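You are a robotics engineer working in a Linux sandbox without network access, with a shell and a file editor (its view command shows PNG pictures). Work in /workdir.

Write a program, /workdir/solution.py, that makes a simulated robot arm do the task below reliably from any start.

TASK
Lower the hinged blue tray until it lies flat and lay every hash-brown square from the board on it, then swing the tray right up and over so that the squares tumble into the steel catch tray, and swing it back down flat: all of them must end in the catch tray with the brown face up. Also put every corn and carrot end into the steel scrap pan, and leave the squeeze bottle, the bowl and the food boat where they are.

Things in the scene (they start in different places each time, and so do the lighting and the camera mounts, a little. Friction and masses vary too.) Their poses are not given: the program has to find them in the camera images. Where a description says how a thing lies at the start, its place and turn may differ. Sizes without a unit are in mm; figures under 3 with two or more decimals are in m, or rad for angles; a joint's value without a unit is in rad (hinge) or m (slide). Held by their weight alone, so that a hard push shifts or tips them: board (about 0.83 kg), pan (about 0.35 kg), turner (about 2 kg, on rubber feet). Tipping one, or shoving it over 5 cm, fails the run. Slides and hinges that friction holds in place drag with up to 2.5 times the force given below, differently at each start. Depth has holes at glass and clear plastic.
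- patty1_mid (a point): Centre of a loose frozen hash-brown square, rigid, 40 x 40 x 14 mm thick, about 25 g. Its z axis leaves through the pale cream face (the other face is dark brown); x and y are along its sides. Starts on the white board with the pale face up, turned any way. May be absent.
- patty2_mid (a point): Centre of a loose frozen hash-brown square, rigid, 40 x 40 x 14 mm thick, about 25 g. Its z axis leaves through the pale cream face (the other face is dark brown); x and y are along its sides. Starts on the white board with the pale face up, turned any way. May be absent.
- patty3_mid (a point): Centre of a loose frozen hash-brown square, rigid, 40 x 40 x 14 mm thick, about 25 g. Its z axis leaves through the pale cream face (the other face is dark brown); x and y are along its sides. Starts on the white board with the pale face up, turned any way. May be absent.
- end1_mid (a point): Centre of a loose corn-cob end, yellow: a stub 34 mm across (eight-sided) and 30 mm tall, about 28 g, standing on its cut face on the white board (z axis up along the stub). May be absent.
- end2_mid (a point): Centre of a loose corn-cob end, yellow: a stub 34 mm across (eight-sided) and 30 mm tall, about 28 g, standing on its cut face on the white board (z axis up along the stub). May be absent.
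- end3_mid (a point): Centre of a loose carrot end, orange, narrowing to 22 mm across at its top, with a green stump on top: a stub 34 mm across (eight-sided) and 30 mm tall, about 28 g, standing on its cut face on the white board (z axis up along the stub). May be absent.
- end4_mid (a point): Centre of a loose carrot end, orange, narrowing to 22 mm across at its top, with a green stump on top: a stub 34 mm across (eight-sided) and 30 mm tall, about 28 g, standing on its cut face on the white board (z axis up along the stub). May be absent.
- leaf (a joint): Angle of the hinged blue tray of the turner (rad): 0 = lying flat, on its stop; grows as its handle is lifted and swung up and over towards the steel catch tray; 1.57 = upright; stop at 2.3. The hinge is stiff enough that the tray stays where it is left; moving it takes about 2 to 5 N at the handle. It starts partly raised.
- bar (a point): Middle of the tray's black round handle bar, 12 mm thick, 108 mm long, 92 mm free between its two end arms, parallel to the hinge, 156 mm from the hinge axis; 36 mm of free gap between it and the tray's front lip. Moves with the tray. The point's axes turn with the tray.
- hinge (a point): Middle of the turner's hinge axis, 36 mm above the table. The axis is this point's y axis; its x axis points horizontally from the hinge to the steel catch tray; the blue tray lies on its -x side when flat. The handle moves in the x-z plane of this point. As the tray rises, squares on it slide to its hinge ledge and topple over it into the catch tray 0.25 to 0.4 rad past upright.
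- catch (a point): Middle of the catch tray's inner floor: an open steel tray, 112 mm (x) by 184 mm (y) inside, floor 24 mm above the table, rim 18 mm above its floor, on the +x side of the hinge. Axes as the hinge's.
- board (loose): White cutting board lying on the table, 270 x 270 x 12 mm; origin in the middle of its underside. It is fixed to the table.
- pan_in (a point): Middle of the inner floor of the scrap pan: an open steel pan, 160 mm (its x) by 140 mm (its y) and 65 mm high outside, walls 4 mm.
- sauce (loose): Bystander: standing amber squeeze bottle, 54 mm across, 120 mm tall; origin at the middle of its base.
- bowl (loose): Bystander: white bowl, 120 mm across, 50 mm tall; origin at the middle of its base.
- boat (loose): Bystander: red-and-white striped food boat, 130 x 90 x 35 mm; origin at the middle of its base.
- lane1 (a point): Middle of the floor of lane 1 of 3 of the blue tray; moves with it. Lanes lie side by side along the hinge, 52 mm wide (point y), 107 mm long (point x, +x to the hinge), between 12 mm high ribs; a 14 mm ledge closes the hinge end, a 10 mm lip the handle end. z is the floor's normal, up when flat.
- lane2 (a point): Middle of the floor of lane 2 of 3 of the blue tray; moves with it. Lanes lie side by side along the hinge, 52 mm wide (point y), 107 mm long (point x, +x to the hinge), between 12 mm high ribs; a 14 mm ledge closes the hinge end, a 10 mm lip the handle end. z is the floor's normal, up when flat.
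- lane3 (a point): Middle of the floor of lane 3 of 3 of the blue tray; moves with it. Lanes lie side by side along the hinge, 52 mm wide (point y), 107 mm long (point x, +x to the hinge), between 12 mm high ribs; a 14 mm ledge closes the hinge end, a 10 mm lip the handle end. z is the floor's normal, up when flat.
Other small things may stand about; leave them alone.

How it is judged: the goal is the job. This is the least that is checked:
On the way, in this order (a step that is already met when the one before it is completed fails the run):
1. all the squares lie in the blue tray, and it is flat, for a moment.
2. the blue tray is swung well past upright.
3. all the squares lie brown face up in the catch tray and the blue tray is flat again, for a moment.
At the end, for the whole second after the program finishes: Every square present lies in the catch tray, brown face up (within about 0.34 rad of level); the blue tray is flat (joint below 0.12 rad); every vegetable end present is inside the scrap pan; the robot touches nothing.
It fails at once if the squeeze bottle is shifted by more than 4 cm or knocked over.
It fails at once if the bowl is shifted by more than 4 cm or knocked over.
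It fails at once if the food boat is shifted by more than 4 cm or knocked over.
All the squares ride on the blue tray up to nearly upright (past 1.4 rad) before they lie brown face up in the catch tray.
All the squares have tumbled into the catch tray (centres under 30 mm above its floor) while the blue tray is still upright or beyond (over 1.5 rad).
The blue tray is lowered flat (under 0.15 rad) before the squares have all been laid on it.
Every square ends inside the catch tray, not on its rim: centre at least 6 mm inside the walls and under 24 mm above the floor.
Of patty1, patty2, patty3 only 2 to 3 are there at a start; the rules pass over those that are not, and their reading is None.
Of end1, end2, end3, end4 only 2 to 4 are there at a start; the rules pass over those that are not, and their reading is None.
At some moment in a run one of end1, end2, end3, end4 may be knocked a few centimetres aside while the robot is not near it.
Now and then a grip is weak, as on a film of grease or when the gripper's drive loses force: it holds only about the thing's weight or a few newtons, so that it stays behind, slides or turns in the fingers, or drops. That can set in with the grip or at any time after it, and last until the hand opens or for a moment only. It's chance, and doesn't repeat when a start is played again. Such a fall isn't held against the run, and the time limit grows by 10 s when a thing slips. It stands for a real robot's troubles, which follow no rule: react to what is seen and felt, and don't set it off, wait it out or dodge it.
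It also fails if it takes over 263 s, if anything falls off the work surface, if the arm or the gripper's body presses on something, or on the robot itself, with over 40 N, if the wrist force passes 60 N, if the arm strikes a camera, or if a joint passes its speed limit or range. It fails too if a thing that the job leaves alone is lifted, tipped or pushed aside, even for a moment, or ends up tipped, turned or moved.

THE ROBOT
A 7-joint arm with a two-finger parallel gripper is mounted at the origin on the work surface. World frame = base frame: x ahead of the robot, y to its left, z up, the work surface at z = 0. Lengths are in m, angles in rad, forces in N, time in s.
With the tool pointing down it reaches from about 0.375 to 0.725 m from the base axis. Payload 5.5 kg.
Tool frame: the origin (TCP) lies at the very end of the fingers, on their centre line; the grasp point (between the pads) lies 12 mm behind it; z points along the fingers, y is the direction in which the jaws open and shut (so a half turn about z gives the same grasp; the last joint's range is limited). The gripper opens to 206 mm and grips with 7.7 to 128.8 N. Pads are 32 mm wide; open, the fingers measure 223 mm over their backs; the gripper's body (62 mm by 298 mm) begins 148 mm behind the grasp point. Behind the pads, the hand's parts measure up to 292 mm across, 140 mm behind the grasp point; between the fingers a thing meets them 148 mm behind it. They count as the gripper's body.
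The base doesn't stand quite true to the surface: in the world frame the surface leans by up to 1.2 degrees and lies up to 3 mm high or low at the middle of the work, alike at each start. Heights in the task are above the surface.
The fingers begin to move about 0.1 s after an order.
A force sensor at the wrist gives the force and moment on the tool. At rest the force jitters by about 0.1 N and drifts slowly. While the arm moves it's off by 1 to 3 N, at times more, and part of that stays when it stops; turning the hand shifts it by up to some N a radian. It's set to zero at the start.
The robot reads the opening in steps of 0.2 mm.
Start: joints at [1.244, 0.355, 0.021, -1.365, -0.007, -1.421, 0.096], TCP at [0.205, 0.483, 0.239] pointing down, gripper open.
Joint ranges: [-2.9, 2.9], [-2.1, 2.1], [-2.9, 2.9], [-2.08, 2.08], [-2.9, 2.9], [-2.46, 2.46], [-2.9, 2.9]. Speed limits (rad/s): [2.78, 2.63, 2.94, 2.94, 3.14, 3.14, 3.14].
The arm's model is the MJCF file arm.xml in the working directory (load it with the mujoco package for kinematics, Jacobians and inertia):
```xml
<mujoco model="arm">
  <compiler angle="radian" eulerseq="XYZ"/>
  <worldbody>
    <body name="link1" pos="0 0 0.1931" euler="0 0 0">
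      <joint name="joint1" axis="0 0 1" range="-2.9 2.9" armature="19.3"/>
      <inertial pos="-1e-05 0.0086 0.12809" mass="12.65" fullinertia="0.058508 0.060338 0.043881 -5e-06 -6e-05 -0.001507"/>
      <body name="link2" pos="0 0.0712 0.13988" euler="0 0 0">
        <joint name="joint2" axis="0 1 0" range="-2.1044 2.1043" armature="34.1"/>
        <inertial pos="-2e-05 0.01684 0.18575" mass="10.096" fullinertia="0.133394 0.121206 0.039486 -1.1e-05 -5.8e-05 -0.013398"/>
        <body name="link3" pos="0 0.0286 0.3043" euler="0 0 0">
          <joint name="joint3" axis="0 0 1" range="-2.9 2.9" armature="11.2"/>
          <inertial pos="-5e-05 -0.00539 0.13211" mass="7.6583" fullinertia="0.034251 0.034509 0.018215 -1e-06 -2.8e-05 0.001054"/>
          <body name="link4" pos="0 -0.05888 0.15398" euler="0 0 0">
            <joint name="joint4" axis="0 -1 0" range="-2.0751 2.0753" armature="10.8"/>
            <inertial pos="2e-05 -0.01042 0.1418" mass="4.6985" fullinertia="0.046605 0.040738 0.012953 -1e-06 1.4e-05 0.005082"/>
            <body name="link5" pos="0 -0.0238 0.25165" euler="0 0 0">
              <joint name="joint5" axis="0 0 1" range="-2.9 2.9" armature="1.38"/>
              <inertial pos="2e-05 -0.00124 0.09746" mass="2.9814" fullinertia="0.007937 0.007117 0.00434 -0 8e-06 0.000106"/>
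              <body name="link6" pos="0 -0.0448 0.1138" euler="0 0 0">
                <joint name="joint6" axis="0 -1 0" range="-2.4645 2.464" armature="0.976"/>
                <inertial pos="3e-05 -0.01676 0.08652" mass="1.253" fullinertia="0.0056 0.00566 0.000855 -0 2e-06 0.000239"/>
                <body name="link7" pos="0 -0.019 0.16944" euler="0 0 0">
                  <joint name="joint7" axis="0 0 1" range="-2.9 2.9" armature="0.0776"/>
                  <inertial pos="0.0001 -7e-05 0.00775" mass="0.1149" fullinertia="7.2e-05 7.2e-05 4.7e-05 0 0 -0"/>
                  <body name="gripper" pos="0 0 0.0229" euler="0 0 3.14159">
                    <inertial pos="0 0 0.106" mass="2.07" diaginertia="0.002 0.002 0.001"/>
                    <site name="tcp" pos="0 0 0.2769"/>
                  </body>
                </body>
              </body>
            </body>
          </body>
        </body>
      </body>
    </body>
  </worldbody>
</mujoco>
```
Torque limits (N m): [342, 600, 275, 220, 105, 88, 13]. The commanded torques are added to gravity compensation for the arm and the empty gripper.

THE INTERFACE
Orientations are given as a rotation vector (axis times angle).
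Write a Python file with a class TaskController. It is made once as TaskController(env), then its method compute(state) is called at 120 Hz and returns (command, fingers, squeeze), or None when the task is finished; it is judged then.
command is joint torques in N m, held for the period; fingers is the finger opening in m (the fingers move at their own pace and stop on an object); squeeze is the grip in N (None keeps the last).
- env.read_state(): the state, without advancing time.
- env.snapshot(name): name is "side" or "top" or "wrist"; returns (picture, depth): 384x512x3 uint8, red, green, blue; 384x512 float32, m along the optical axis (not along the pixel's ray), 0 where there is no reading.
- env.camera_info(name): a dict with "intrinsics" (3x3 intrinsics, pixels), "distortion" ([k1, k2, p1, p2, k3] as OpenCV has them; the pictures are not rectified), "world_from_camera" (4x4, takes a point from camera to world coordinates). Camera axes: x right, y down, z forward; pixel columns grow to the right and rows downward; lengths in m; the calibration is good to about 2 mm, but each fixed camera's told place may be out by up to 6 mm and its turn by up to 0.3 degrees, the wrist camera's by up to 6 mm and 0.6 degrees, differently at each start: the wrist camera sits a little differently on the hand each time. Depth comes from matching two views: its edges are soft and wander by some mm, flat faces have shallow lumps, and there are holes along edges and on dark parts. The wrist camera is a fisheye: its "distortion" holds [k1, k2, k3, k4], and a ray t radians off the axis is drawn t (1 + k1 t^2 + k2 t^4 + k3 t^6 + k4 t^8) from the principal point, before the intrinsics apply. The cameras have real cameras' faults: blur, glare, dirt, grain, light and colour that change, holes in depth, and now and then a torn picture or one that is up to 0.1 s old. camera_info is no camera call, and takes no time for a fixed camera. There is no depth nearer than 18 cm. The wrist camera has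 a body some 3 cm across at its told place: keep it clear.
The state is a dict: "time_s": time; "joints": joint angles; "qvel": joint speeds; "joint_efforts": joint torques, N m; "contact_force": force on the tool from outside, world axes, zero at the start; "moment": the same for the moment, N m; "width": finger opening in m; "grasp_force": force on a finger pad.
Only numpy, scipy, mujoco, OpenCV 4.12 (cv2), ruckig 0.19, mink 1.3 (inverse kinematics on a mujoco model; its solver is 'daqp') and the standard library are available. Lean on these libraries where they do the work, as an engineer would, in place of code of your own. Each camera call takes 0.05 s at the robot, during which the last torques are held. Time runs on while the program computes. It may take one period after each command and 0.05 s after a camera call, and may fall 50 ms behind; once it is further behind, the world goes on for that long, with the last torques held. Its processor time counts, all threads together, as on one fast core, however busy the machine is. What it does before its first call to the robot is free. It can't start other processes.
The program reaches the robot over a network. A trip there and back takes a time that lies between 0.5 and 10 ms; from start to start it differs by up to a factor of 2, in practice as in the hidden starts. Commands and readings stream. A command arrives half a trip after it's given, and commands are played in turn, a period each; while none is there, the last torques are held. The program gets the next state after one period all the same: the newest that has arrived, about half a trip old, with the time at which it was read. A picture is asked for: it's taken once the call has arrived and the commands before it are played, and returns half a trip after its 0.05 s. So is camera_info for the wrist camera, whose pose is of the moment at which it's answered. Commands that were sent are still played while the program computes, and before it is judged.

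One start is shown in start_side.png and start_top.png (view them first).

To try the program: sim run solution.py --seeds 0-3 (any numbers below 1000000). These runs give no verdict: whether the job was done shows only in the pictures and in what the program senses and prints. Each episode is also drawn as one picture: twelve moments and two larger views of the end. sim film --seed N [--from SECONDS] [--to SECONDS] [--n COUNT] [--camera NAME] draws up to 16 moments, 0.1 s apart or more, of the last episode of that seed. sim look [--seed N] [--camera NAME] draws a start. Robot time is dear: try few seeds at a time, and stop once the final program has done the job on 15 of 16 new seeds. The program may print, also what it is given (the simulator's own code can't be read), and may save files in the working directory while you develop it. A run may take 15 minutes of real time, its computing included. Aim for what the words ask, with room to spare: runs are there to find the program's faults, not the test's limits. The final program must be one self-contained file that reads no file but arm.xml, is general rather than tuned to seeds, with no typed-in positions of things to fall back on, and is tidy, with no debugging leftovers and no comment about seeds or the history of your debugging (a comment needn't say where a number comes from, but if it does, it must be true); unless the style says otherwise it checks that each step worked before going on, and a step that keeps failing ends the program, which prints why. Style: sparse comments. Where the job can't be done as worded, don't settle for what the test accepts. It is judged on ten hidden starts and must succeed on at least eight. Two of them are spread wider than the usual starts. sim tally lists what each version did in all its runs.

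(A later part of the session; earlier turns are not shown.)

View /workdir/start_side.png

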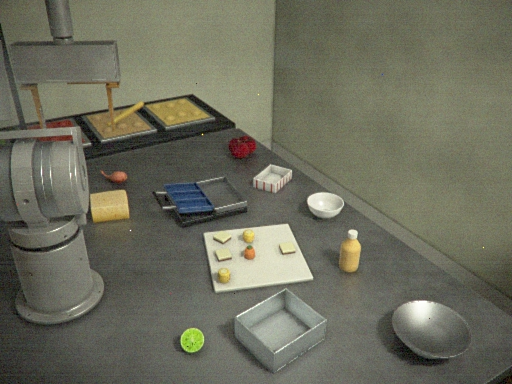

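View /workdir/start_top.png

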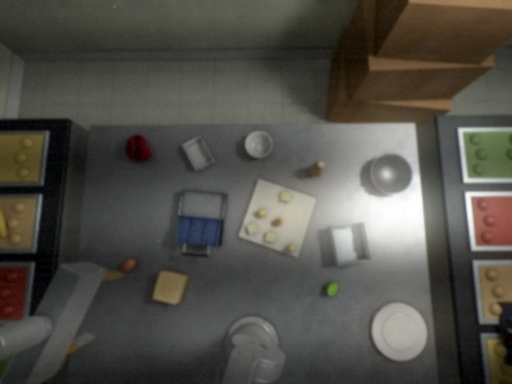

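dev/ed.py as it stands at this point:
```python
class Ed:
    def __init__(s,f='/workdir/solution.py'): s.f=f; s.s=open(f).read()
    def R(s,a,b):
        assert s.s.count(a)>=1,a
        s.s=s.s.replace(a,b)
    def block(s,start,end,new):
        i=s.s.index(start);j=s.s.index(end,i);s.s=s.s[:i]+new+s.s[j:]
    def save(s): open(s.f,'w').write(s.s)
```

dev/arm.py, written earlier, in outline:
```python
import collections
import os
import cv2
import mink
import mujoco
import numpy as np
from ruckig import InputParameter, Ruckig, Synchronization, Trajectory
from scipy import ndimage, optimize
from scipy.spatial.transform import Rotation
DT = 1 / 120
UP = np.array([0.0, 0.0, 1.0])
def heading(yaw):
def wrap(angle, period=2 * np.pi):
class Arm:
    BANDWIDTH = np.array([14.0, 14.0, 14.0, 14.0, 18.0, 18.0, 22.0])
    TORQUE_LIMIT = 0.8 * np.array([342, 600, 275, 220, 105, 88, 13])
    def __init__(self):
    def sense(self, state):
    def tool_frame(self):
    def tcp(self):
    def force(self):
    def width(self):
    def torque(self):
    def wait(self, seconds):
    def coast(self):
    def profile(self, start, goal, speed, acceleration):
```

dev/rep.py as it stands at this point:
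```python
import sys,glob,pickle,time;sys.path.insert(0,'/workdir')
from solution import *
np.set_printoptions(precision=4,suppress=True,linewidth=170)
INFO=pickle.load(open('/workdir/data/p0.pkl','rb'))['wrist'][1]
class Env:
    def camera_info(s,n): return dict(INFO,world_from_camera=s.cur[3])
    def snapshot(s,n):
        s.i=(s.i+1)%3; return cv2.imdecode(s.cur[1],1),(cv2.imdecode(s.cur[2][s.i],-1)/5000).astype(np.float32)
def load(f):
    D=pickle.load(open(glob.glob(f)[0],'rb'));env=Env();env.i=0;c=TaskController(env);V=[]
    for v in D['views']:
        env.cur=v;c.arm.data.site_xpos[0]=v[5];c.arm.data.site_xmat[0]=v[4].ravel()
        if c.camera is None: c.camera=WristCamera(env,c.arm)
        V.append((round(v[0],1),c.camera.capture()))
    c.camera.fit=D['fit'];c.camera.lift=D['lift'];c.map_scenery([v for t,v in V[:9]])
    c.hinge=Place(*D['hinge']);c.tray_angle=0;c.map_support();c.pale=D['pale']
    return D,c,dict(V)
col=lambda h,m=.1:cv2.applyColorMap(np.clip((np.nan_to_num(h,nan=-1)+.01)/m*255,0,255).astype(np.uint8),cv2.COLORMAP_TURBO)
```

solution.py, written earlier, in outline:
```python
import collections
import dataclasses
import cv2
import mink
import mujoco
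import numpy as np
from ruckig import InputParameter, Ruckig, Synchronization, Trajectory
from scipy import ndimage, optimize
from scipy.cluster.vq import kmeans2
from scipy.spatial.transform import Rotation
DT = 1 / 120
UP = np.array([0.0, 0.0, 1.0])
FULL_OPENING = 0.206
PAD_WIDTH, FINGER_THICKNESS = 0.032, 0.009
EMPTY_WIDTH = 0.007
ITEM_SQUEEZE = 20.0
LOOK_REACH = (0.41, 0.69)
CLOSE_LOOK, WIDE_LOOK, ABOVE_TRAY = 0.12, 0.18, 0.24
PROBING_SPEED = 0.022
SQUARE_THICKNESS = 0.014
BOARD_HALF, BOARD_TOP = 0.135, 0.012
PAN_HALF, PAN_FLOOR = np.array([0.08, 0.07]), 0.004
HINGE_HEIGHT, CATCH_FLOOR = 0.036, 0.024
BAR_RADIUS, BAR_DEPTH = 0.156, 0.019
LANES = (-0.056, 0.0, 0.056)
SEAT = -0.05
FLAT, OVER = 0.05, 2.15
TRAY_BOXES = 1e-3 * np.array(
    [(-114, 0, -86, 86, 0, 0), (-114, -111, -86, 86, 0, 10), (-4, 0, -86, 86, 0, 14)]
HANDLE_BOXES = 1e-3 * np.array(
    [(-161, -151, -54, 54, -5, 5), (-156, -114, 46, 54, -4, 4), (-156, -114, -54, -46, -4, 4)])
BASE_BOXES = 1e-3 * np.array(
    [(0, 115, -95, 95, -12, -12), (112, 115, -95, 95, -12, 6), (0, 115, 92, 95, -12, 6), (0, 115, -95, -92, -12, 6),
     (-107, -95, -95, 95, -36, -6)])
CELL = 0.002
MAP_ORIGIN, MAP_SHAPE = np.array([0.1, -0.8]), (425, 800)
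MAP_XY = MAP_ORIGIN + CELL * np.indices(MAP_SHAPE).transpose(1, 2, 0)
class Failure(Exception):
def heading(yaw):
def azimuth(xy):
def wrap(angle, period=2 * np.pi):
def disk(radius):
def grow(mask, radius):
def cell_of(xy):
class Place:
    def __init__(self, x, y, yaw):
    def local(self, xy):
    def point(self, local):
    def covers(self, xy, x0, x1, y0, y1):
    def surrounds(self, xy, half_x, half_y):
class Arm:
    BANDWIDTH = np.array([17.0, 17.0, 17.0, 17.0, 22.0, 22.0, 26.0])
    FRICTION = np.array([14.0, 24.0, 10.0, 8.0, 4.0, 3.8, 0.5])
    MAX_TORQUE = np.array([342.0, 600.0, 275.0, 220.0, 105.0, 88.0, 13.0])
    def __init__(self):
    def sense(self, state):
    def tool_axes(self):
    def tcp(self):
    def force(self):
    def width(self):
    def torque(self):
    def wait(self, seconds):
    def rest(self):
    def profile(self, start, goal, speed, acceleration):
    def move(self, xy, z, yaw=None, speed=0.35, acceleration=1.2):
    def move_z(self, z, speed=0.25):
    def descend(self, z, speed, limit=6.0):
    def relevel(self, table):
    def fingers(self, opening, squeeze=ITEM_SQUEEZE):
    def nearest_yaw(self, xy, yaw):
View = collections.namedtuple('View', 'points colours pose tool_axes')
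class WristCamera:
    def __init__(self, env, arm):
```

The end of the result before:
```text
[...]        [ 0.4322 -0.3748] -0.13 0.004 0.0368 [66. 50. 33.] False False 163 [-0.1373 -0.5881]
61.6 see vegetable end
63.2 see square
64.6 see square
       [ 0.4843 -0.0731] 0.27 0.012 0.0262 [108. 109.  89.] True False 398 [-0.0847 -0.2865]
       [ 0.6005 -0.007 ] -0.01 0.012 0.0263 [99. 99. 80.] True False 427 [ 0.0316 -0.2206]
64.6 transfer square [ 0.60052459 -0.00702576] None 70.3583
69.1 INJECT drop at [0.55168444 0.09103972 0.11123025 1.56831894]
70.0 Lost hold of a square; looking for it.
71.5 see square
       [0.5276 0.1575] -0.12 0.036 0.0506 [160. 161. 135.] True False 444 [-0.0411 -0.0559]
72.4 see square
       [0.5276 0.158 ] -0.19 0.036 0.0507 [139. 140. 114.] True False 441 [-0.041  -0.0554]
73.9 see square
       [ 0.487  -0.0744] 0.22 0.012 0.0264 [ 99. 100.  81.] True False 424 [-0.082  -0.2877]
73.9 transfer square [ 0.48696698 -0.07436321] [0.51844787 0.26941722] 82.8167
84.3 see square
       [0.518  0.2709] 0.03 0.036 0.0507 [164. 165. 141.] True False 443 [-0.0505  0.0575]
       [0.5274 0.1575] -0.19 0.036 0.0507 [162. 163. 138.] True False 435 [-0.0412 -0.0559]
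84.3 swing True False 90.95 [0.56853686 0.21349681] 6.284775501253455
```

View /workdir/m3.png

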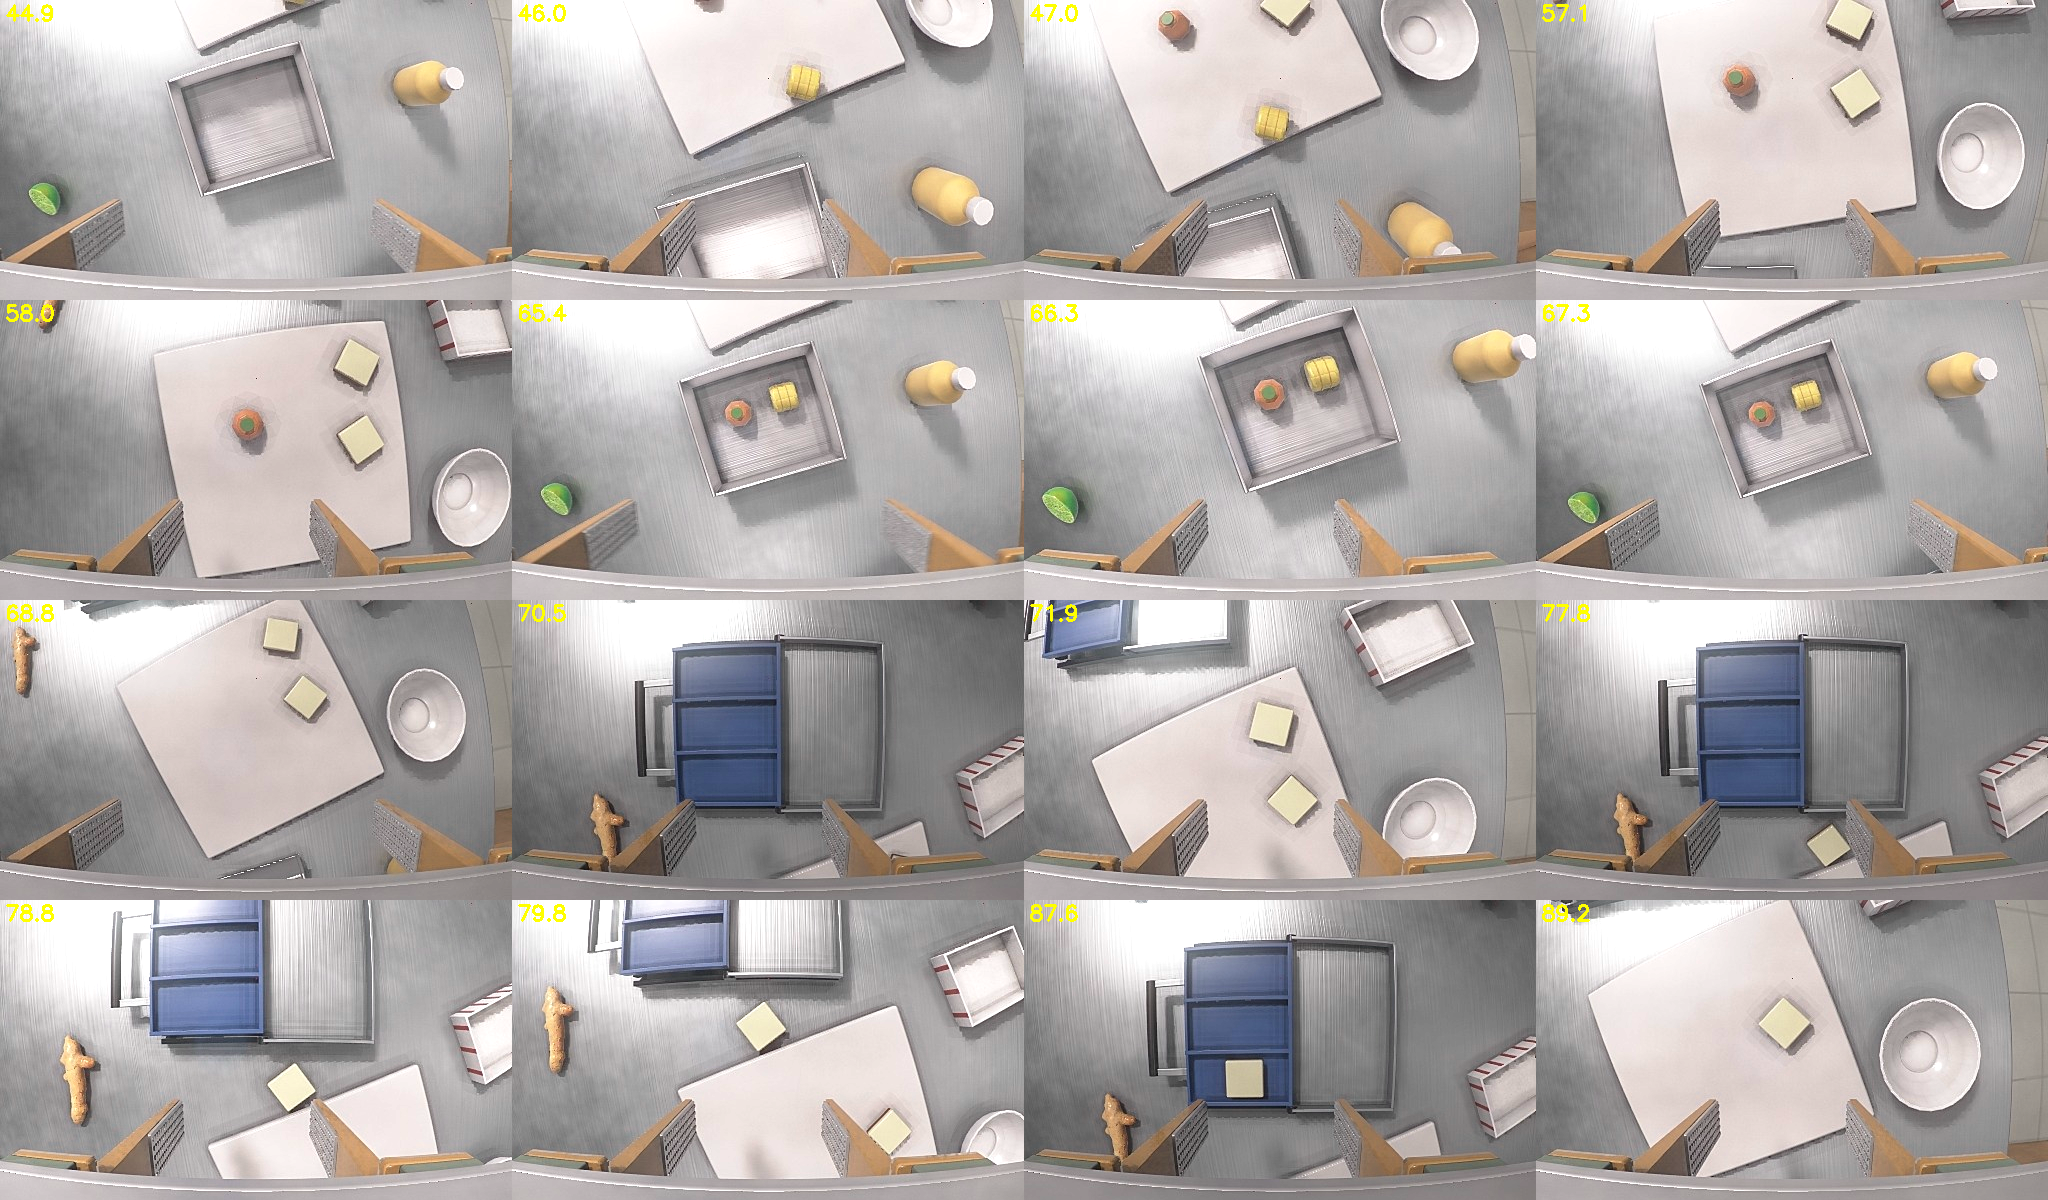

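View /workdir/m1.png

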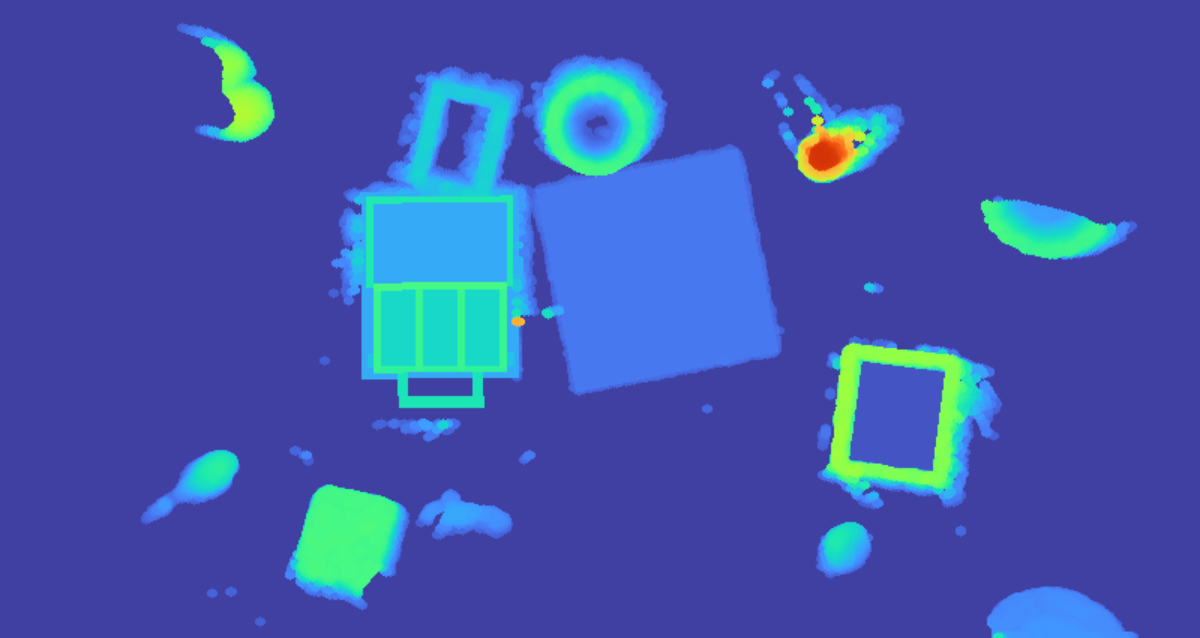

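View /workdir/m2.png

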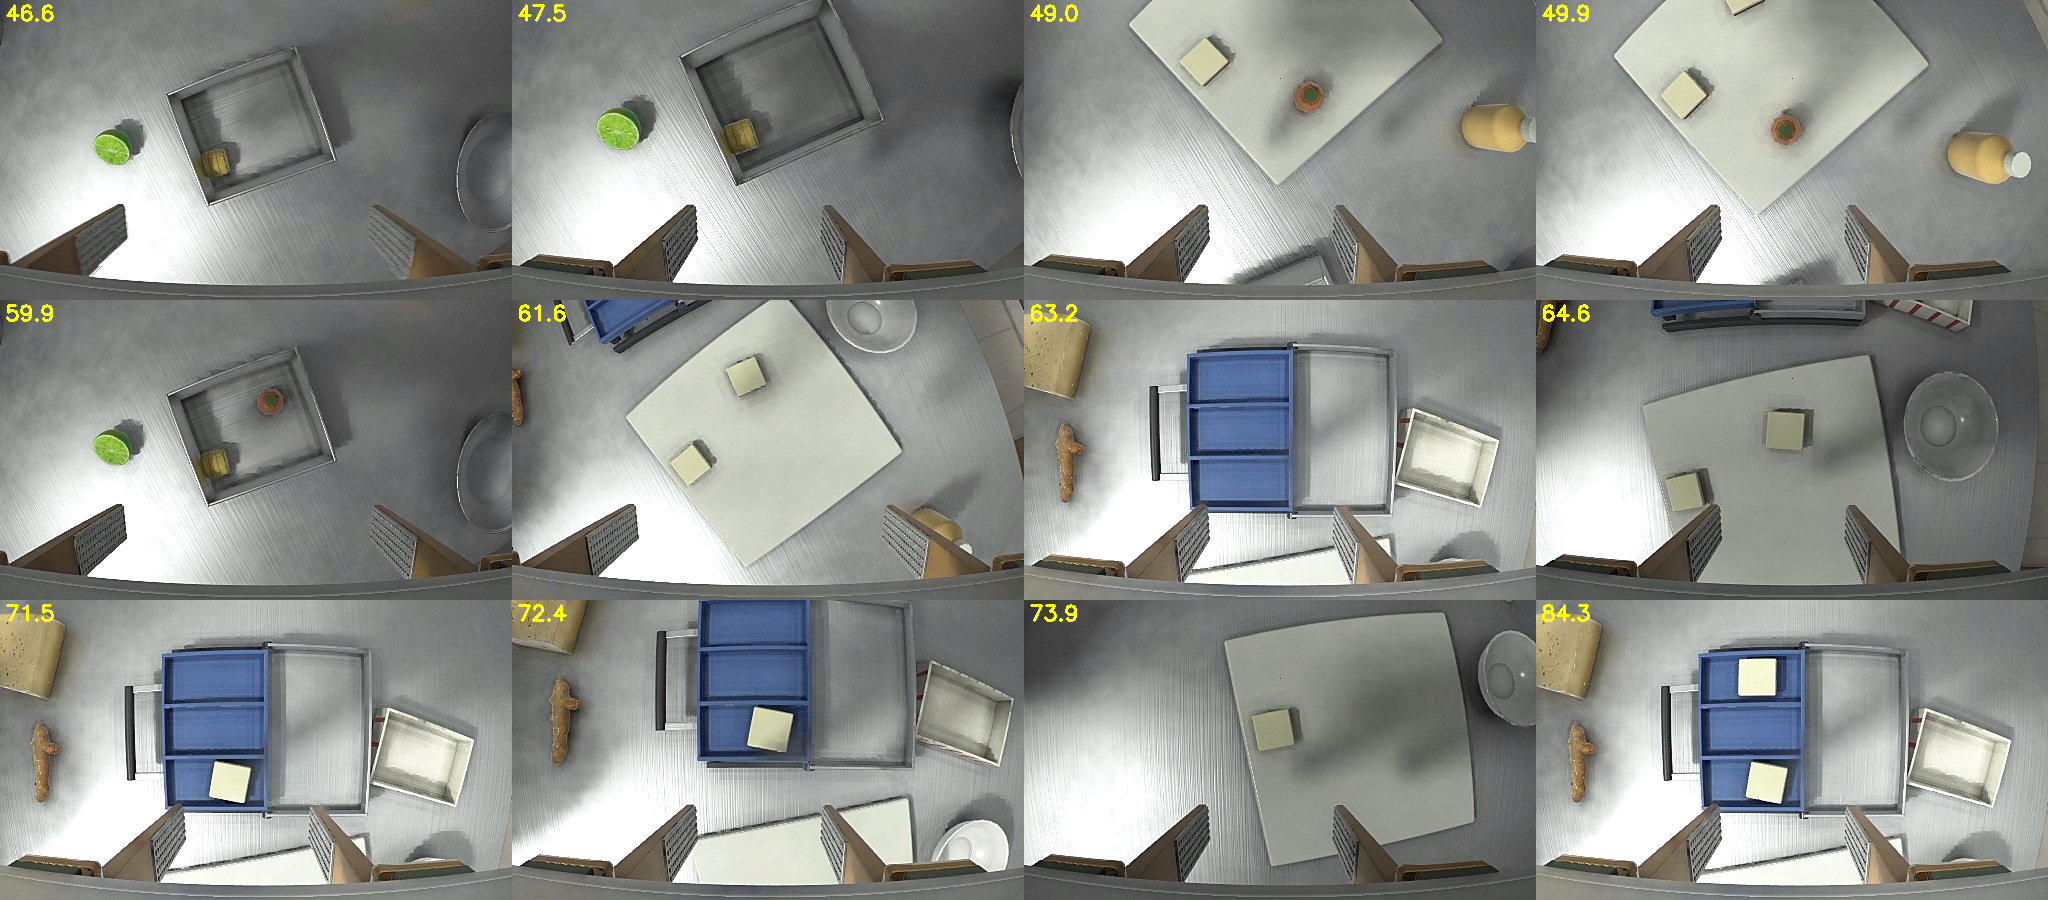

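```bash
cd /workdir; python - <<'E'
import sys;sys.path.insert(0,'dev')
from ed import Ed
e=Ed();R=e.R;block=e.block
R("np.clip(force[:2], -1.5, [1.0 + 5 * steep**2, 1.5])","np.clip(force[:2], [-2.5 + steep, -1.5], [-0.5 + 6 * steep**3, 1.5])")
block("    def release(self):","class TaskController",'''    def release(self):
        self.arm.pose[:3] = self.arm.tcp
        yield from self.arm.fingers(0.03)

    def reseat(self):
        """With the tray steep, lets go and takes back the depth that the bar has rolled down the pads."""
        yield from self.release()
        self.angle -= self.give[0] / np.tan(self.angle) / BAR_RADIUS
        self.give[0] = 0
        tip = self.fingertip()
        yield from self.arm.move(tip[:2], tip[2], speed=PROBING_SPEED)
        return (yield from self.grip())


''')
R("""            yield from handle.release()
            held = went_over and (yield from handle.grip())
""","""            held = went_over and (yield from handle.reseat())
""")
R("""        items = find_items(kind, height, colours, self.support)
        return [item for item in items if self.surveyed[cell_of(item.xy)]], height
""","""        items = find_items(kind, height, colours, self.support)
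        return [item for item in items if self.surveyed[cell_of(item.cells)].mean() > 0.85], height
""")
R("""    def see(self, kind, views):
""","""    def see(self, kind, views):
        \"\"\"Items and the height map. Ground that the survey missed may hold a bystander and is left out.\"\"\"
""")
block("    def map_scenery(","    def map_support(",'''    def map_scenery(self, views):
        """Finds the board, the pan and the turner, and records what else stands on the table."""
        tallest = np.nan_to_num(self.camera.height_map(views, np.fmax)[0])
        height = self.camera.height_map(views)[0]
        self.board = find_template('board', height, BOARD_TEMPLATE, np.pi / 2)
        self.pan = find_template('scrap pan', tallest, PAN_TEMPLATE, np.pi)
        self.hinge = find_template('turner', height, TURNER_TEMPLATE, 2 * np.pi)
        modelled = ((self.board.surrounds(MAP_XY, BOARD_HALF, BOARD_HALF) & (tallest < 0.055))
                    | self.hinge.covers(MAP_XY, -0.18, 0.125, -0.105, 0.105) | self.pan.surrounds(MAP_XY, *PAN_HALF))
        others = np.where(modelled | (tallest < 0.006), 0, tallest)
        self.scenery = cv2.dilate(cv2.morphologyEx(others, cv2.MORPH_OPEN, disk(0.002)), disk(0.006))
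        self.surveyed = modelled | np.isfinite(height)
        self.map_support()

''')
R("""                    (self.pan.surrounds(MAP_XY, *PAN_HALF), PAN_FLOOR),
""","""                    (pan, PAN_FLOOR), (pan & ~self.pan.surrounds(MAP_XY, *PAN_HALF - 0.009), PAN_RIM),
""")
R("""        support = self.scenery.copy()
""","""        support = self.scenery.copy()
        pan = self.pan.surrounds(MAP_XY, *PAN_HALF + 0.003)
""")
R("PAN_HALF, PAN_FLOOR = np.array([0.08, 0.07]), 0.004","PAN_HALF, PAN_FLOOR, PAN_RIM = np.array([0.08, 0.07]), 0.004, 0.065")
R("""            index = cell_of(cells)
            base, top = np.median(support[index]), np.percentile(height[index], 75)
            if len(cells) * CELL**2 < kind.min_area or top - base > 0.06:
                continue
""","""            if len(cells) * CELL**2 < kind.min_area:
                continue
            index = cell_of(cells)
            base, top = np.median(support[index]), np.percentile(height[index], 75)
            if top - base > 0.06:
                continue
""")
R("""        if not squares:
""","""        # An end that is knocked aside between the views is missing from their merged map.
        ends = max(ends, *(self.board_items([view])[0] for view in close[::-1]), key=len)
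        if not squares:
""")
R("if self.board.surrounds(end.xy, BOARD_HALF, BOARD_HALF)]","if self.board.surrounds(end.xy, BOARD_HALF + 0.05, BOARD_HALF + 0.05)]")
R("""    def turn_squares(self):
""","""    def turn_squares(self):
        squares = self.board_items([(yield from self.look(self.board.xy, WIDE_LOOK))])[1]
        if len(squares) >= self.counts[SQUARE]:
            self.counts[SQUARE], self.hints[SQUARE] = len(squares), [square.xy for square in squares]
""")
block("        yield from self.travel(item.xy, max(item.top","        contact = yield from arm.descend(tip","""        footprint = Place(*item.xy, yaw).surrounds(MAP_XY, PAD_WIDTH / 2 + 0.005, opening / 2 + FINGER_THICKNESS + 0.005)
        clear = height[footprint].max(initial=item.top)
        yield from self.travel(item.xy, max(clear + 0.03, 0.075), yaw, opening)
        yield from arm.fingers(opening)
        yield from arm.move_z(clear + 0.007, 0.15)
""")
R("""        yaw, opening, tip = plan_grasp(item, np.fmax(height, self.support), costs)
""","""        height = np.fmax(height, self.support)
        yaw, opening, tip = plan_grasp(item, height, costs)
""")
e.save()
E
cat > dev/chk.py <<'E'
import sys;sys.path.insert(0,'dev')
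from rep import *
import solution,multiprocessing as mp
def one(f):
    out=[];om=optimize.minimize
    def m(*a,**k):
        r=om(*a,**k);out.append(round(r.fun,2));return r
    optimize.minimize=m
    D,c,V=load(f);optimize.minimize=om
    T=list(V);out.append([[len(x) for x in c.board_items([V[t]])] for t in T[5:9]]);col=[]
    for t in T[11:]:
        for k in (END,SQUARE):
            for i in c.see(k,[V[t]])[0]:
                if not(c.board.surrounds(i.xy,.135,.135) or c.in_pan(i) or c.hinge.covers(i.xy,-.18,.125,-.105,.105)): out.append((t,k.name[0],i.xy.round(3),round(float(i.top),3),len(i.cells)))
                if k is SQUARE and i.flat and c.hinge.covers(i.xy,-.12,.12,-.1,.1): col.append((i.base<.03,(i.colour[1]/c.pale[1])/(i.colour[0]/c.pale[0])))
    b=[x for k,x in col if k] or [0];p=[x for k,x in col if not k] or [0]
    return f,out,'brown %.2f-%.2f pale %.2f-%.2f'%(min(b),max(b),min(p),max(p))
with mp.Pool(4) as p:
    for r in p.imap(one,sorted(glob.glob('data/r_*'))): print(*r)
E
OMP_NUM_THREADS=1 OPENBLAS_NUM_THREADS=1 python dev/chk.py
python - <<'E'
from solution import *
np.set_printoptions(precision=3,suppress=True)
a=Arm();q=np.array([1.244,0.355,0.021,-1.365,-0.007,-1.421,0.096])
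def step():
    a.sense(dict(joints=a.config.q if a.pose is not None else q,qvel=np.zeros(7),contact_force=np.zeros(3),width=.1));return a.torque()
step()
for r,z in ((.5,.15),(.76,.15),(.82,.15),(.8,.02),(.72,.24),(.5,.02),(.37,.02),(.33,.02),(.33,.1),(.5,.1)):
    mx=0
    for _ in a.move(r*heading(.5)[:2],z,1.57,speed=.2):
        step();mx=max(mx,abs(a.references[3]-a.references[2]).max()*120)
    for _ in range(12):step()
    print(r,z,(a.tcp-a.pose[:3])*1e3,a.tool_axes[:,2],a.config.q,round(mx,2))
E
```

```text
data/r_15007_10889.pkl [np.float64(0.13), np.float64(0.07), np.float64(0.06), [[2, 3], [2, 3], [2, 3], [2, 3]], (60.4, 's', array([ 0.499, -0.381]), 0.034, 149), (60.4, 's', array([ 0.504, -0.329]), 0.028, 154), (109.8, 's', array([0.801, 0.283]), 0.022, 133)] brown 0.00-0.00 pale 0.99-1.00
data/r_15083_10890.pkl [np.float64(0.13), np.float64(0.08), np.float64(0.07), [[4, 3], [4, 3], [4, 3], [4, 3]], (35.2, 'v', array([0.65, 0.29]), 0.028, 297), (35.2, 'v', array([0.654, 0.339]), 0.025, 295), (35.2, 'v', array([0.659, 0.387]), 0.025, 296), (35.2, 'v', array([0.663, 0.435]), 0.029, 295), (35.2, 's', array([0.651, 0.294]), 0.029, 439), (35.2, 's', array([0.658, 0.361]), 0.026, 450), (35.2, 's', array([0.663, 0.429]), 0.03, 442), (36.3, 'v', array([0.65 , 0.296]), 0.025, 288), (36.3, 'v', array([0.655, 0.343]), 0.025, 288), (36.3, 'v', array([0.659, 0.39 ]), 0.025, 288), (36.3, 'v', array([0.663, 0.437]), 0.031, 288), (36.3, 's', array([0.654, 0.304]), 0.031, 474), (36.3, 's', array([0.659, 0.368]), 0.031, 470), (36.3, 's', array([0.665, 0.432]), 0.033, 467), (81.7, 'v', array([0.65, 0.29]), 0.03, 312), (81.7, 'v', array([0.655, 0.339]), 0.025, 304), (81.7, 'v', array([0.659, 0.388]), 0.026, 301), (81.7, 'v', array([0.663, 0.437]), 0.035, 304), (81.7, 's', array([0.652, 0.293]), 0.033, 502), (81.7, 's', array([0.659, 0.362]), 0.031, 506), (81.7, 's', array([0.664, 0.43 ]), 0.033, 501), (92.0, 'v', array([0.65, 0.29]), 0.029, 311), (92.0, 'v', array([0.655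, 0.34 ]), 0.025, 305), (92.0, 'v', array([0.659, 0.39 ]), 0.026, 304), (92.0, 'v', array([0.663, 0.438]), 0.033, 303), (92.0, 's', array([0.652, 0.293]), 0.033, 495), (92.0, 's', array([0.659, 0.362]), 0.031, 498), (92.0, 's', array([0.665, 0.43 ]), 0.033, 502), (102.9, 'v', array([0.65 , 0.289]), 0.029, 312), (102.9, 'v', array([0.654, 0.339]), 0.025, 304), (102.9, 'v', array([0.659, 0.388]), 0.026, 303), (102.9, 'v', array([0.663, 0.437]), 0.034, 306), (102.9, 's', array([0.653, 0.295]), 0.033, 495), (102.9, 's', array([0.659, 0.363]), 0.031, 489), (102.9, 's', array([0.664, 0.43 ]), 0.034, 499), (114.7, 'v', array([0.65 , 0.289]), 0.026, 305), (114.7, 'v', array([0.655, 0.339]), 0.025, 306), (114.7, 'v', array([0.659, 0.389]), 0.026, 304), (114.7, 'v', array([0.663, 0.438]), 0.036, 304), (114.7, 's', array([0.652, 0.294]), 0.033, 492), (114.7, 's', array([0.659, 0.362]), 0.031, 494), (114.7, 's', array([0.665, 0.431]), 0.034, 495)] brown 0.69-1.28 pale 1.02-1.03
data/r_15553_23126.pkl [np.float64(0.13), np.float64(0.07), np.float64(0.06), [[2, 3], [2, 3], [2, 3], [2, 3]], (60.5, 's', array([ 0.499, -0.377]), 0.031, 129), (60.5, 's', array([ 0.504, -0.329]), 0.029, 135), (124.4, 's', array([ 0.499, -0.379]), 0.032, 143), (124.4, 's', array([ 0.505, -0.328]), 0.03, 142)] brown 0.65-0.72 pale 0.99-1.00
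data/r_15822_27853.pkl [np.float64(0.12), np.float64(0.07), np.float64(0.06), [[2, 2], [2, 2], [2, 2], [2, 2]], (35.8, 'v', array([0.649, 0.075]), 0.032, 149), (35.8, 's', array([0.652, 0.075]), 0.032, 185), (48.6, 'v', array([0.649, 0.071]), 0.032, 269), (48.6, 's', array([0.651, 0.073]), 0.032, 349), (49.7, 'v', array([0.649, 0.07 ]), 0.032, 228), (49.7, 's', array([0.649, 0.071]), 0.032, 301), (74.8, 's', array([ 0.892, -0.026]), 0.017, 117)] brown 0.65-0.88 pale 1.01-1.01
data/r_15830_27852.pkl [np.float64(0.13), np.float64(0.06), np.float64(0.08), [[3, 2], [3, 2], [3, 2], [3, 2]], (67.2, 'v', array([ 0.702, -0.53 ]), 0.04, 102), (67.2, 's', array([ 0.701, -0.531]), 0.039, 128), (72.5, 'v', array([0.869, 0.043]), 0.031, 84), (72.5, 's', array([0.871, 0.047]), 0.03, 152), (115.3, 'v', array([ 0.702, -0.53 ]), 0.04, 102), (115.3, 's', array([ 0.702, -0.531]), 0.04, 129)] brown 0.68-0.70 pale 1.01-1.02
data/r_15845_27856.pkl [np.float64(0.13), np.float64(0.06), np.float64(0.03), [[3, 2], [3, 2], [3, 2], [3, 2]]] brown 0.67-0.73 pale 1.01-1.01
data/r_16266_14174.pkl [np.float64(0.13), np.float64(0.07), np.float64(0.03), [[3, 2], [3, 2], [3, 2], [3, 2]]] brown 0.67-0.72 pale 1.00-1.01
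data/r_16535_20552.pkl [np.float64(0.12), np.float64(0.07), np.float64(0.1), [[2, 2], [2, 2], [2, 2], [2, 2]], (61.7, 's', array([ 0.489, -0.364]), 0.033, 133), (111.1, 's', array([ 0.489, -0.364]), 0.033, 116)] brown 0.66-0.73 pale 0.99-0.99
data/r_16553_20549.pkl [np.float64(0.18), np.float64(0.06), np.float64(0.07), [[2, 2], [2, 2], [2, 2], [2, 2]], (105.6, 'v', array([ 0.795, -0.242]), 0.052, 63), (105.6, 's', array([ 0.796, -0.237]), 0.04, 142)] brown 0.67-0.73 pale 1.00-1.00
data/r_16596_20547.pkl [np.float64(0.16), np.float64(0.07), np.float64(0.05), [[3, 3], [3, 3], [3, 3], [3, 3]], (134.1, 's', array([ 0.549, -0.413]), 0.041, 142), (134.1, 's', array([ 0.552, -0.369]), 0.033, 139)] brown 0.66-0.71 pale 1.02-1.03
data/r_16628_20553.pkl [np.float64(0.13), np.float64(0.05), np.float64(0.09), [[3, 3], [3, 3], [3, 3], [3, 3]], (38.0, 'v', array([ 0.693, -0.183]), 0.032, 175), (38.0, 's', array([ 0.699, -0.184]), 0.029, 372), (48.6, 'v', array([ 0.692, -0.183]), 0.032, 192), (48.6, 's', array([ 0.697, -0.181]), 0.029, 374), (60.2, 'v', array([ 0.692, -0.182]), 0.033, 200), (60.2, 's', array([ 0.694, -0.183]), 0.031, 314), (61.2, 'v', array([ 0.693, -0.182]), 0.032, 207), (61.2, 's', array([ 0.693, -0.182]), 0.031, 320), (80.0, 's', array([0.794, 0.068]), 0.025, 185), (80.0, 's', array([0.836, 0.045]), 0.016, 162)] brown 0.63-0.69 pale 1.00-1.01
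data/r_16996_8989.pkl [np.float64(0.17), np.float64(0.06), np.float64(0.06), [[2, 2], [2, 2], [2, 2], [2, 2]], (66.3, 'v', array([ 0.621, -0.228]), 0.046, 80), (66.3, 's', array([ 0.634, -0.269]), 0.026, 144), (66.3, 's', array([ 0.625, -0.227]), 0.038, 186), (67.3, 's', array([ 0.842, -0.25 ]), 0.017, 191), (78.8, 's', array([0.519, 0.142]), 0.013, 383), (79.8, 's', array([0.52 , 0.141]), 0.013, 415)] brown 0.67-0.73 pale 1.00-1.01
data/r_17269_14696.pkl [np.float64(0.11), np.float64(0.07), np.float64(0.1), [[2, 2], [2, 2], [2, 2], [2, 2]], (46.6, 's', array([ 0.49, -0.36]), 0.036, 150), (47.5, 'v', array([ 0.483, -0.405]), 0.051, 92), (47.5, 'v', array([ 0.489, -0.36 ]), 0.046, 125), (47.5, 's', array([ 0.485, -0.417]), 0.049, 258), (47.5, 's', array([ 0.493, -0.363]), 0.041, 254), (59.9, 's', array([ 0.49 , -0.356]), 0.028, 175), (116.5, 's', array([ 0.49 , -0.356]), 0.034, 164)] brown 0.66-0.74 pale 0.99-0.99
data/r_17497_19650.pkl [np.float64(0.12), np.float64(0.07), np.float64(0.06), [[2, 2], [2, 2], [2, 2], [2, 2]], (35.8, 'v', array([0.648, 0.075]), 0.032, 126), (35.8, 's', array([0.65 , 0.075]), 0.032, 161), (49.7, 'v', array([0.65, 0.07]), 0.032, 269), (49.7, 's', array([0.651, 0.073]), 0.032, 356), (50.8, 'v', array([0.649, 0.07 ]), 0.032, 234), (50.8, 's', array([0.649, 0.07 ]), 0.032, 308)] brown 0.64-1.01 pale 0.68-1.01
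0.5 0.15 [-0. -0. -0.] [ 0.  0. -1.] [ 0.593  0.36   0.    -1.612 -0.    -1.17  -0.976] 0.91
0.76 0.15 [-0.  0. -0.] [ 0.  0. -1.] [ 0.561  1.051  0.002 -0.358 -0.001 -1.732 -1.008] 1.73
0.82 0.15 [-2.915 -1.6   -0.219] [ 0.05   0.027 -0.998] [ 0.35   1.057  1.15  -0.344 -1.02  -1.865 -0.89 ] 2.2
0.8 0.02 [0.011 0.017 0.02 ] [ 0.  0. -1.] [ 0.417  1.106  0.531 -0.563 -0.47  -1.538 -0.878] 2.2
0.72 0.24 [-0.  0.  0.] [ 0.  0. -1.] [ 0.562  0.928  0.015 -0.359 -0.013 -1.855 -1.002] 1.25
0.5 0.02 [0. 0. 0.] [-0.  0. -1.] [ 0.594  0.513 -0.001 -1.785  0.    -0.843 -0.977] 2.04
0.37 0.02 [0.007 0.004 0.002] [-0. -0. -1.] [ 0.979  0.455 -0.453 -2.015  0.291 -0.734 -1.223] 1.99
0.33 0.02 [0.015 0.008 0.004] [-0.001 -0.    -1.   ] [ 1.24   0.605 -0.833 -2.015  0.629 -0.797 -1.536] 1.54
0.33 0.1 [0.01  0.006 0.006] [-0.001 -0.    -1.   ] [ 1.118  0.236 -0.534 -2.015  0.149 -0.928 -1.063] 1.28
0.5 0.1 [0. 0. 0.] [ 0. -0. -1.] [ 0.625  0.42  -0.044 -1.677  0.021 -1.044 -0.995] 1.13
```

```bash
cd /workdir; cat > dev/st.py <<'E'
import sys;sys.path.insert(0,'dev')
from rep import *
import multiprocessing as mp
def one(f):
    D,c,V=load(f);T=list(V);rows=[]
    bare=np.where(c.board.surrounds(MAP_XY,.138,.138),.012,0).astype(np.float32)
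    for n,t in enumerate(T):
        if n<5: continue
        if '15083' in f and n>9: break
        h,C=c.camera.height_map([V[t]]);sl=np.hypot(*np.gradient(cv2.blur(np.nan_to_num(h),(3,3)),CELL))
        for k,sup,tag in ((END,bare,'bare'),) if n<9 else ((END,c.support,'sup'),(SQUARE,c.support,'sup')) if n>10 else ():
            for i in find_items(k,h,C,sup):
                ix=cell_of(i.cells)
                if c.surveyed[ix].mean()<.85: continue
                if tag=='bare' and not c.board.surrounds(i.xy,.25,.25): continue
                true=c.board.surrounds(i.xy,.12,.12) or (tag=='sup' and (c.in_pan(i) or c.hinge.covers(i.xy,-.12,.12,-.1,.1)))
                if true and k is SQUARE and not i.flat: continue
                if k is END and c.hinge.covers(i.xy,-.18,.125,-.105,.105): continue
                col=C[ix].astype(float)+1
                rows.append((true,k.name[0],tag,f[7:12],t,*i.xy,i.top-i.base,len(i.cells)*4,(sl[ix]<.7).sum()*4,np.percentile(col[:,0]/col[:,2],70),np.percentile(col[:,0]/col[:,1],50)))
    return rows
with mp.Pool(4) as p: R=sum(p.map(one,sorted(glob.glob('data/r_*'))),[])
pickle.dump(R,open('data/st.pkl','wb'))
for k in 'vs':
    A=np.array([r[7:] for r in R if r[0] and r[1]==k]);print(k,len(A));print(np.percentile(A,[0,1,5,50,100],axis=0))
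F=[r for r in R if not r[0]]
print(len(F),'others; with plateau>=60:')
for r in F:
    if r[9]>=60 and (r[2]=='sup' or (r[10]>1.2 and .024<r[7]<.045)): print(r[1:5],np.array(r[5:]).round(3))
E
OMP_NUM_THREADS=1 OPENBLAS_NUM_THREADS=1 python dev/st.py
```

```text
v 265
[[  0.0296 376.      88.       1.1626   0.975 ]
 [  0.0297 508.48   102.56     1.3055   0.9797]
 [  0.0302 553.6    112.       1.5206   0.9944]
 [  0.0314 728.     288.       1.8542   1.1266]
 [  0.0334 964.     508.       2.5048   1.5625]]
s 297
[[   0.0133  500.      152.        1.0449    0.9111]
 [   0.0133  575.84    215.84      1.046     0.9118]
 [   0.0134  799.2     384.8       1.0765    0.9247]
 [   0.0143 1724.     1084.        1.2418    1.0392]
 [   0.0149 1920.     1236.        2.1515    1.5556]]
134 others; with plateau>=60:
('s', 'sup', '15007', 107.7) [  0.353   0.23    0.023 732.     76.      1.029   1.059]
('s', 'sup', '15007', 107.7) [  0.343   0.26    0.029 508.    124.      1.      1.026]
('s', 'sup', '15007', 107.7) [   0.35     0.403    0.029 1224.     272.       1.02     1.042]
('s', 'sup', '15007', 108.8) [   0.354    0.238    0.028 1048.     184.       1.       1.024]
('s', 'sup', '15007', 108.8) [  0.349   0.401   0.029 768.    148.      1.023   1.049]
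('s', 'sup', '15007', 109.8) [  0.35    0.242   0.03  748.    112.      1.      1.   ]
('s', 'sup', '15007', 109.8) [   0.353    0.405    0.029 1076.     168.       1.026    1.038]
('s', 'sup', '15007', 109.8) [  0.801   0.283   0.022 532.     76.      1.017   1.   ]
('s', 'sup', '15007', 111.1) [   0.351    0.237    0.029 1104.     180.       1.022    1.036]
('v', 'sup', '15822', 35.8) [  0.649   0.075   0.032 596.    204.      2.024   1.123]
('s', 'sup', '15822', 35.8) [  0.652   0.075   0.032 740.    204.      1.976   1.117]
('v', 'sup', '15822', 48.6) [   0.649    0.071    0.032 1076.     404.       1.922    1.11 ]
('s', 'sup', '15822', 48.6) [   0.651    0.073    0.032 1396.     404.       1.866    1.097]
('v', 'sup', '15822', 49.7) [  0.649   0.07    0.032 912.    404.      1.963   1.111]
('s', 'sup', '15822', 49.7) [   0.649    0.071    0.032 1204.     404.       1.897    1.103]
('s', 'sup', '15822', 74.8) [  0.892  -0.026   0.017 468.    128.      1.      1.   ]
('s', 'sup', '15830', 72.5) [  0.871   0.047   0.03  608.     80.      1.      1.   ]
('v', 'sup', '15830', 115.3) [  0.702  -0.53    0.04  408.     76.      0.978   1.024]
('s', 'sup', '15830', 115.3) [  0.702  -0.531   0.04  516.     80.      0.978   1.024]
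('v', 'bare', '16628', 11.6) [   0.223   -0.327    0.037 1624.     408.       1.417    0.855]
('v', 'sup', '16628', 38.0) [  0.693  -0.183   0.032 700.    140.      2.52    1.521]
('s', 'sup', '16628', 38.0) [   0.699   -0.184    0.029 1488.     168.       2.138    1.3  ]
('v', 'sup', '16628', 48.6) [  0.692  -0.183   0.032 768.    140.      2.439   1.528]
('s', 'sup', '16628', 48.6) [   0.697   -0.181    0.029 1496.     140.       2.187    1.366]
('v', 'sup', '16628', 60.2) [  0.692  -0.182   0.033 800.    188.      2.251   1.491]
('s', 'sup', '16628', 60.2) [   0.694   -0.183    0.031 1256.     188.       2.069    1.427]
('v', 'sup', '16628', 61.2) [  0.693  -0.182   0.032 828.    200.      2.609   1.579]
('s', 'sup', '16628', 61.2) [   0.693   -0.182    0.031 1280.     200.       2.452    1.536]
('s', 'sup', '16628', 80.0) [  0.836   0.045   0.016 648.     76.      1.      1.   ]
('s', 'sup', '16996', 67.3) [  0.842  -0.25    0.017 764.     96.      1.015   1.   ]
('s', 'sup', '16996', 78.8) [   0.519    0.142    0.013 1532.     980.       1.182    1.03 ]
('s', 'sup', '16996', 79.8) [   0.52     0.141    0.013 1660.    1084.       1.207    1.031]
('v', 'sup', '17497', 35.8) [  0.648   0.075   0.032 504.    152.      1.978   1.12 ]
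('s', 'sup', '17497', 35.8) [  0.65    0.075   0.032 644.    152.      1.958   1.119]
('v', 'sup', '17497', 49.7) [   0.65     0.07     0.032 1076.     404.       1.897    1.117]
('s', 'sup', '17497', 49.7) [   0.651    0.073    0.032 1424.     404.       1.847    1.101]
('v', 'sup', '17497', 50.8) [  0.649   0.07    0.032 936.    400.      1.933   1.114]
('s', 'sup', '17497', 50.8) [   0.649    0.07     0.032 1232.     400.       1.877    1.106]
```

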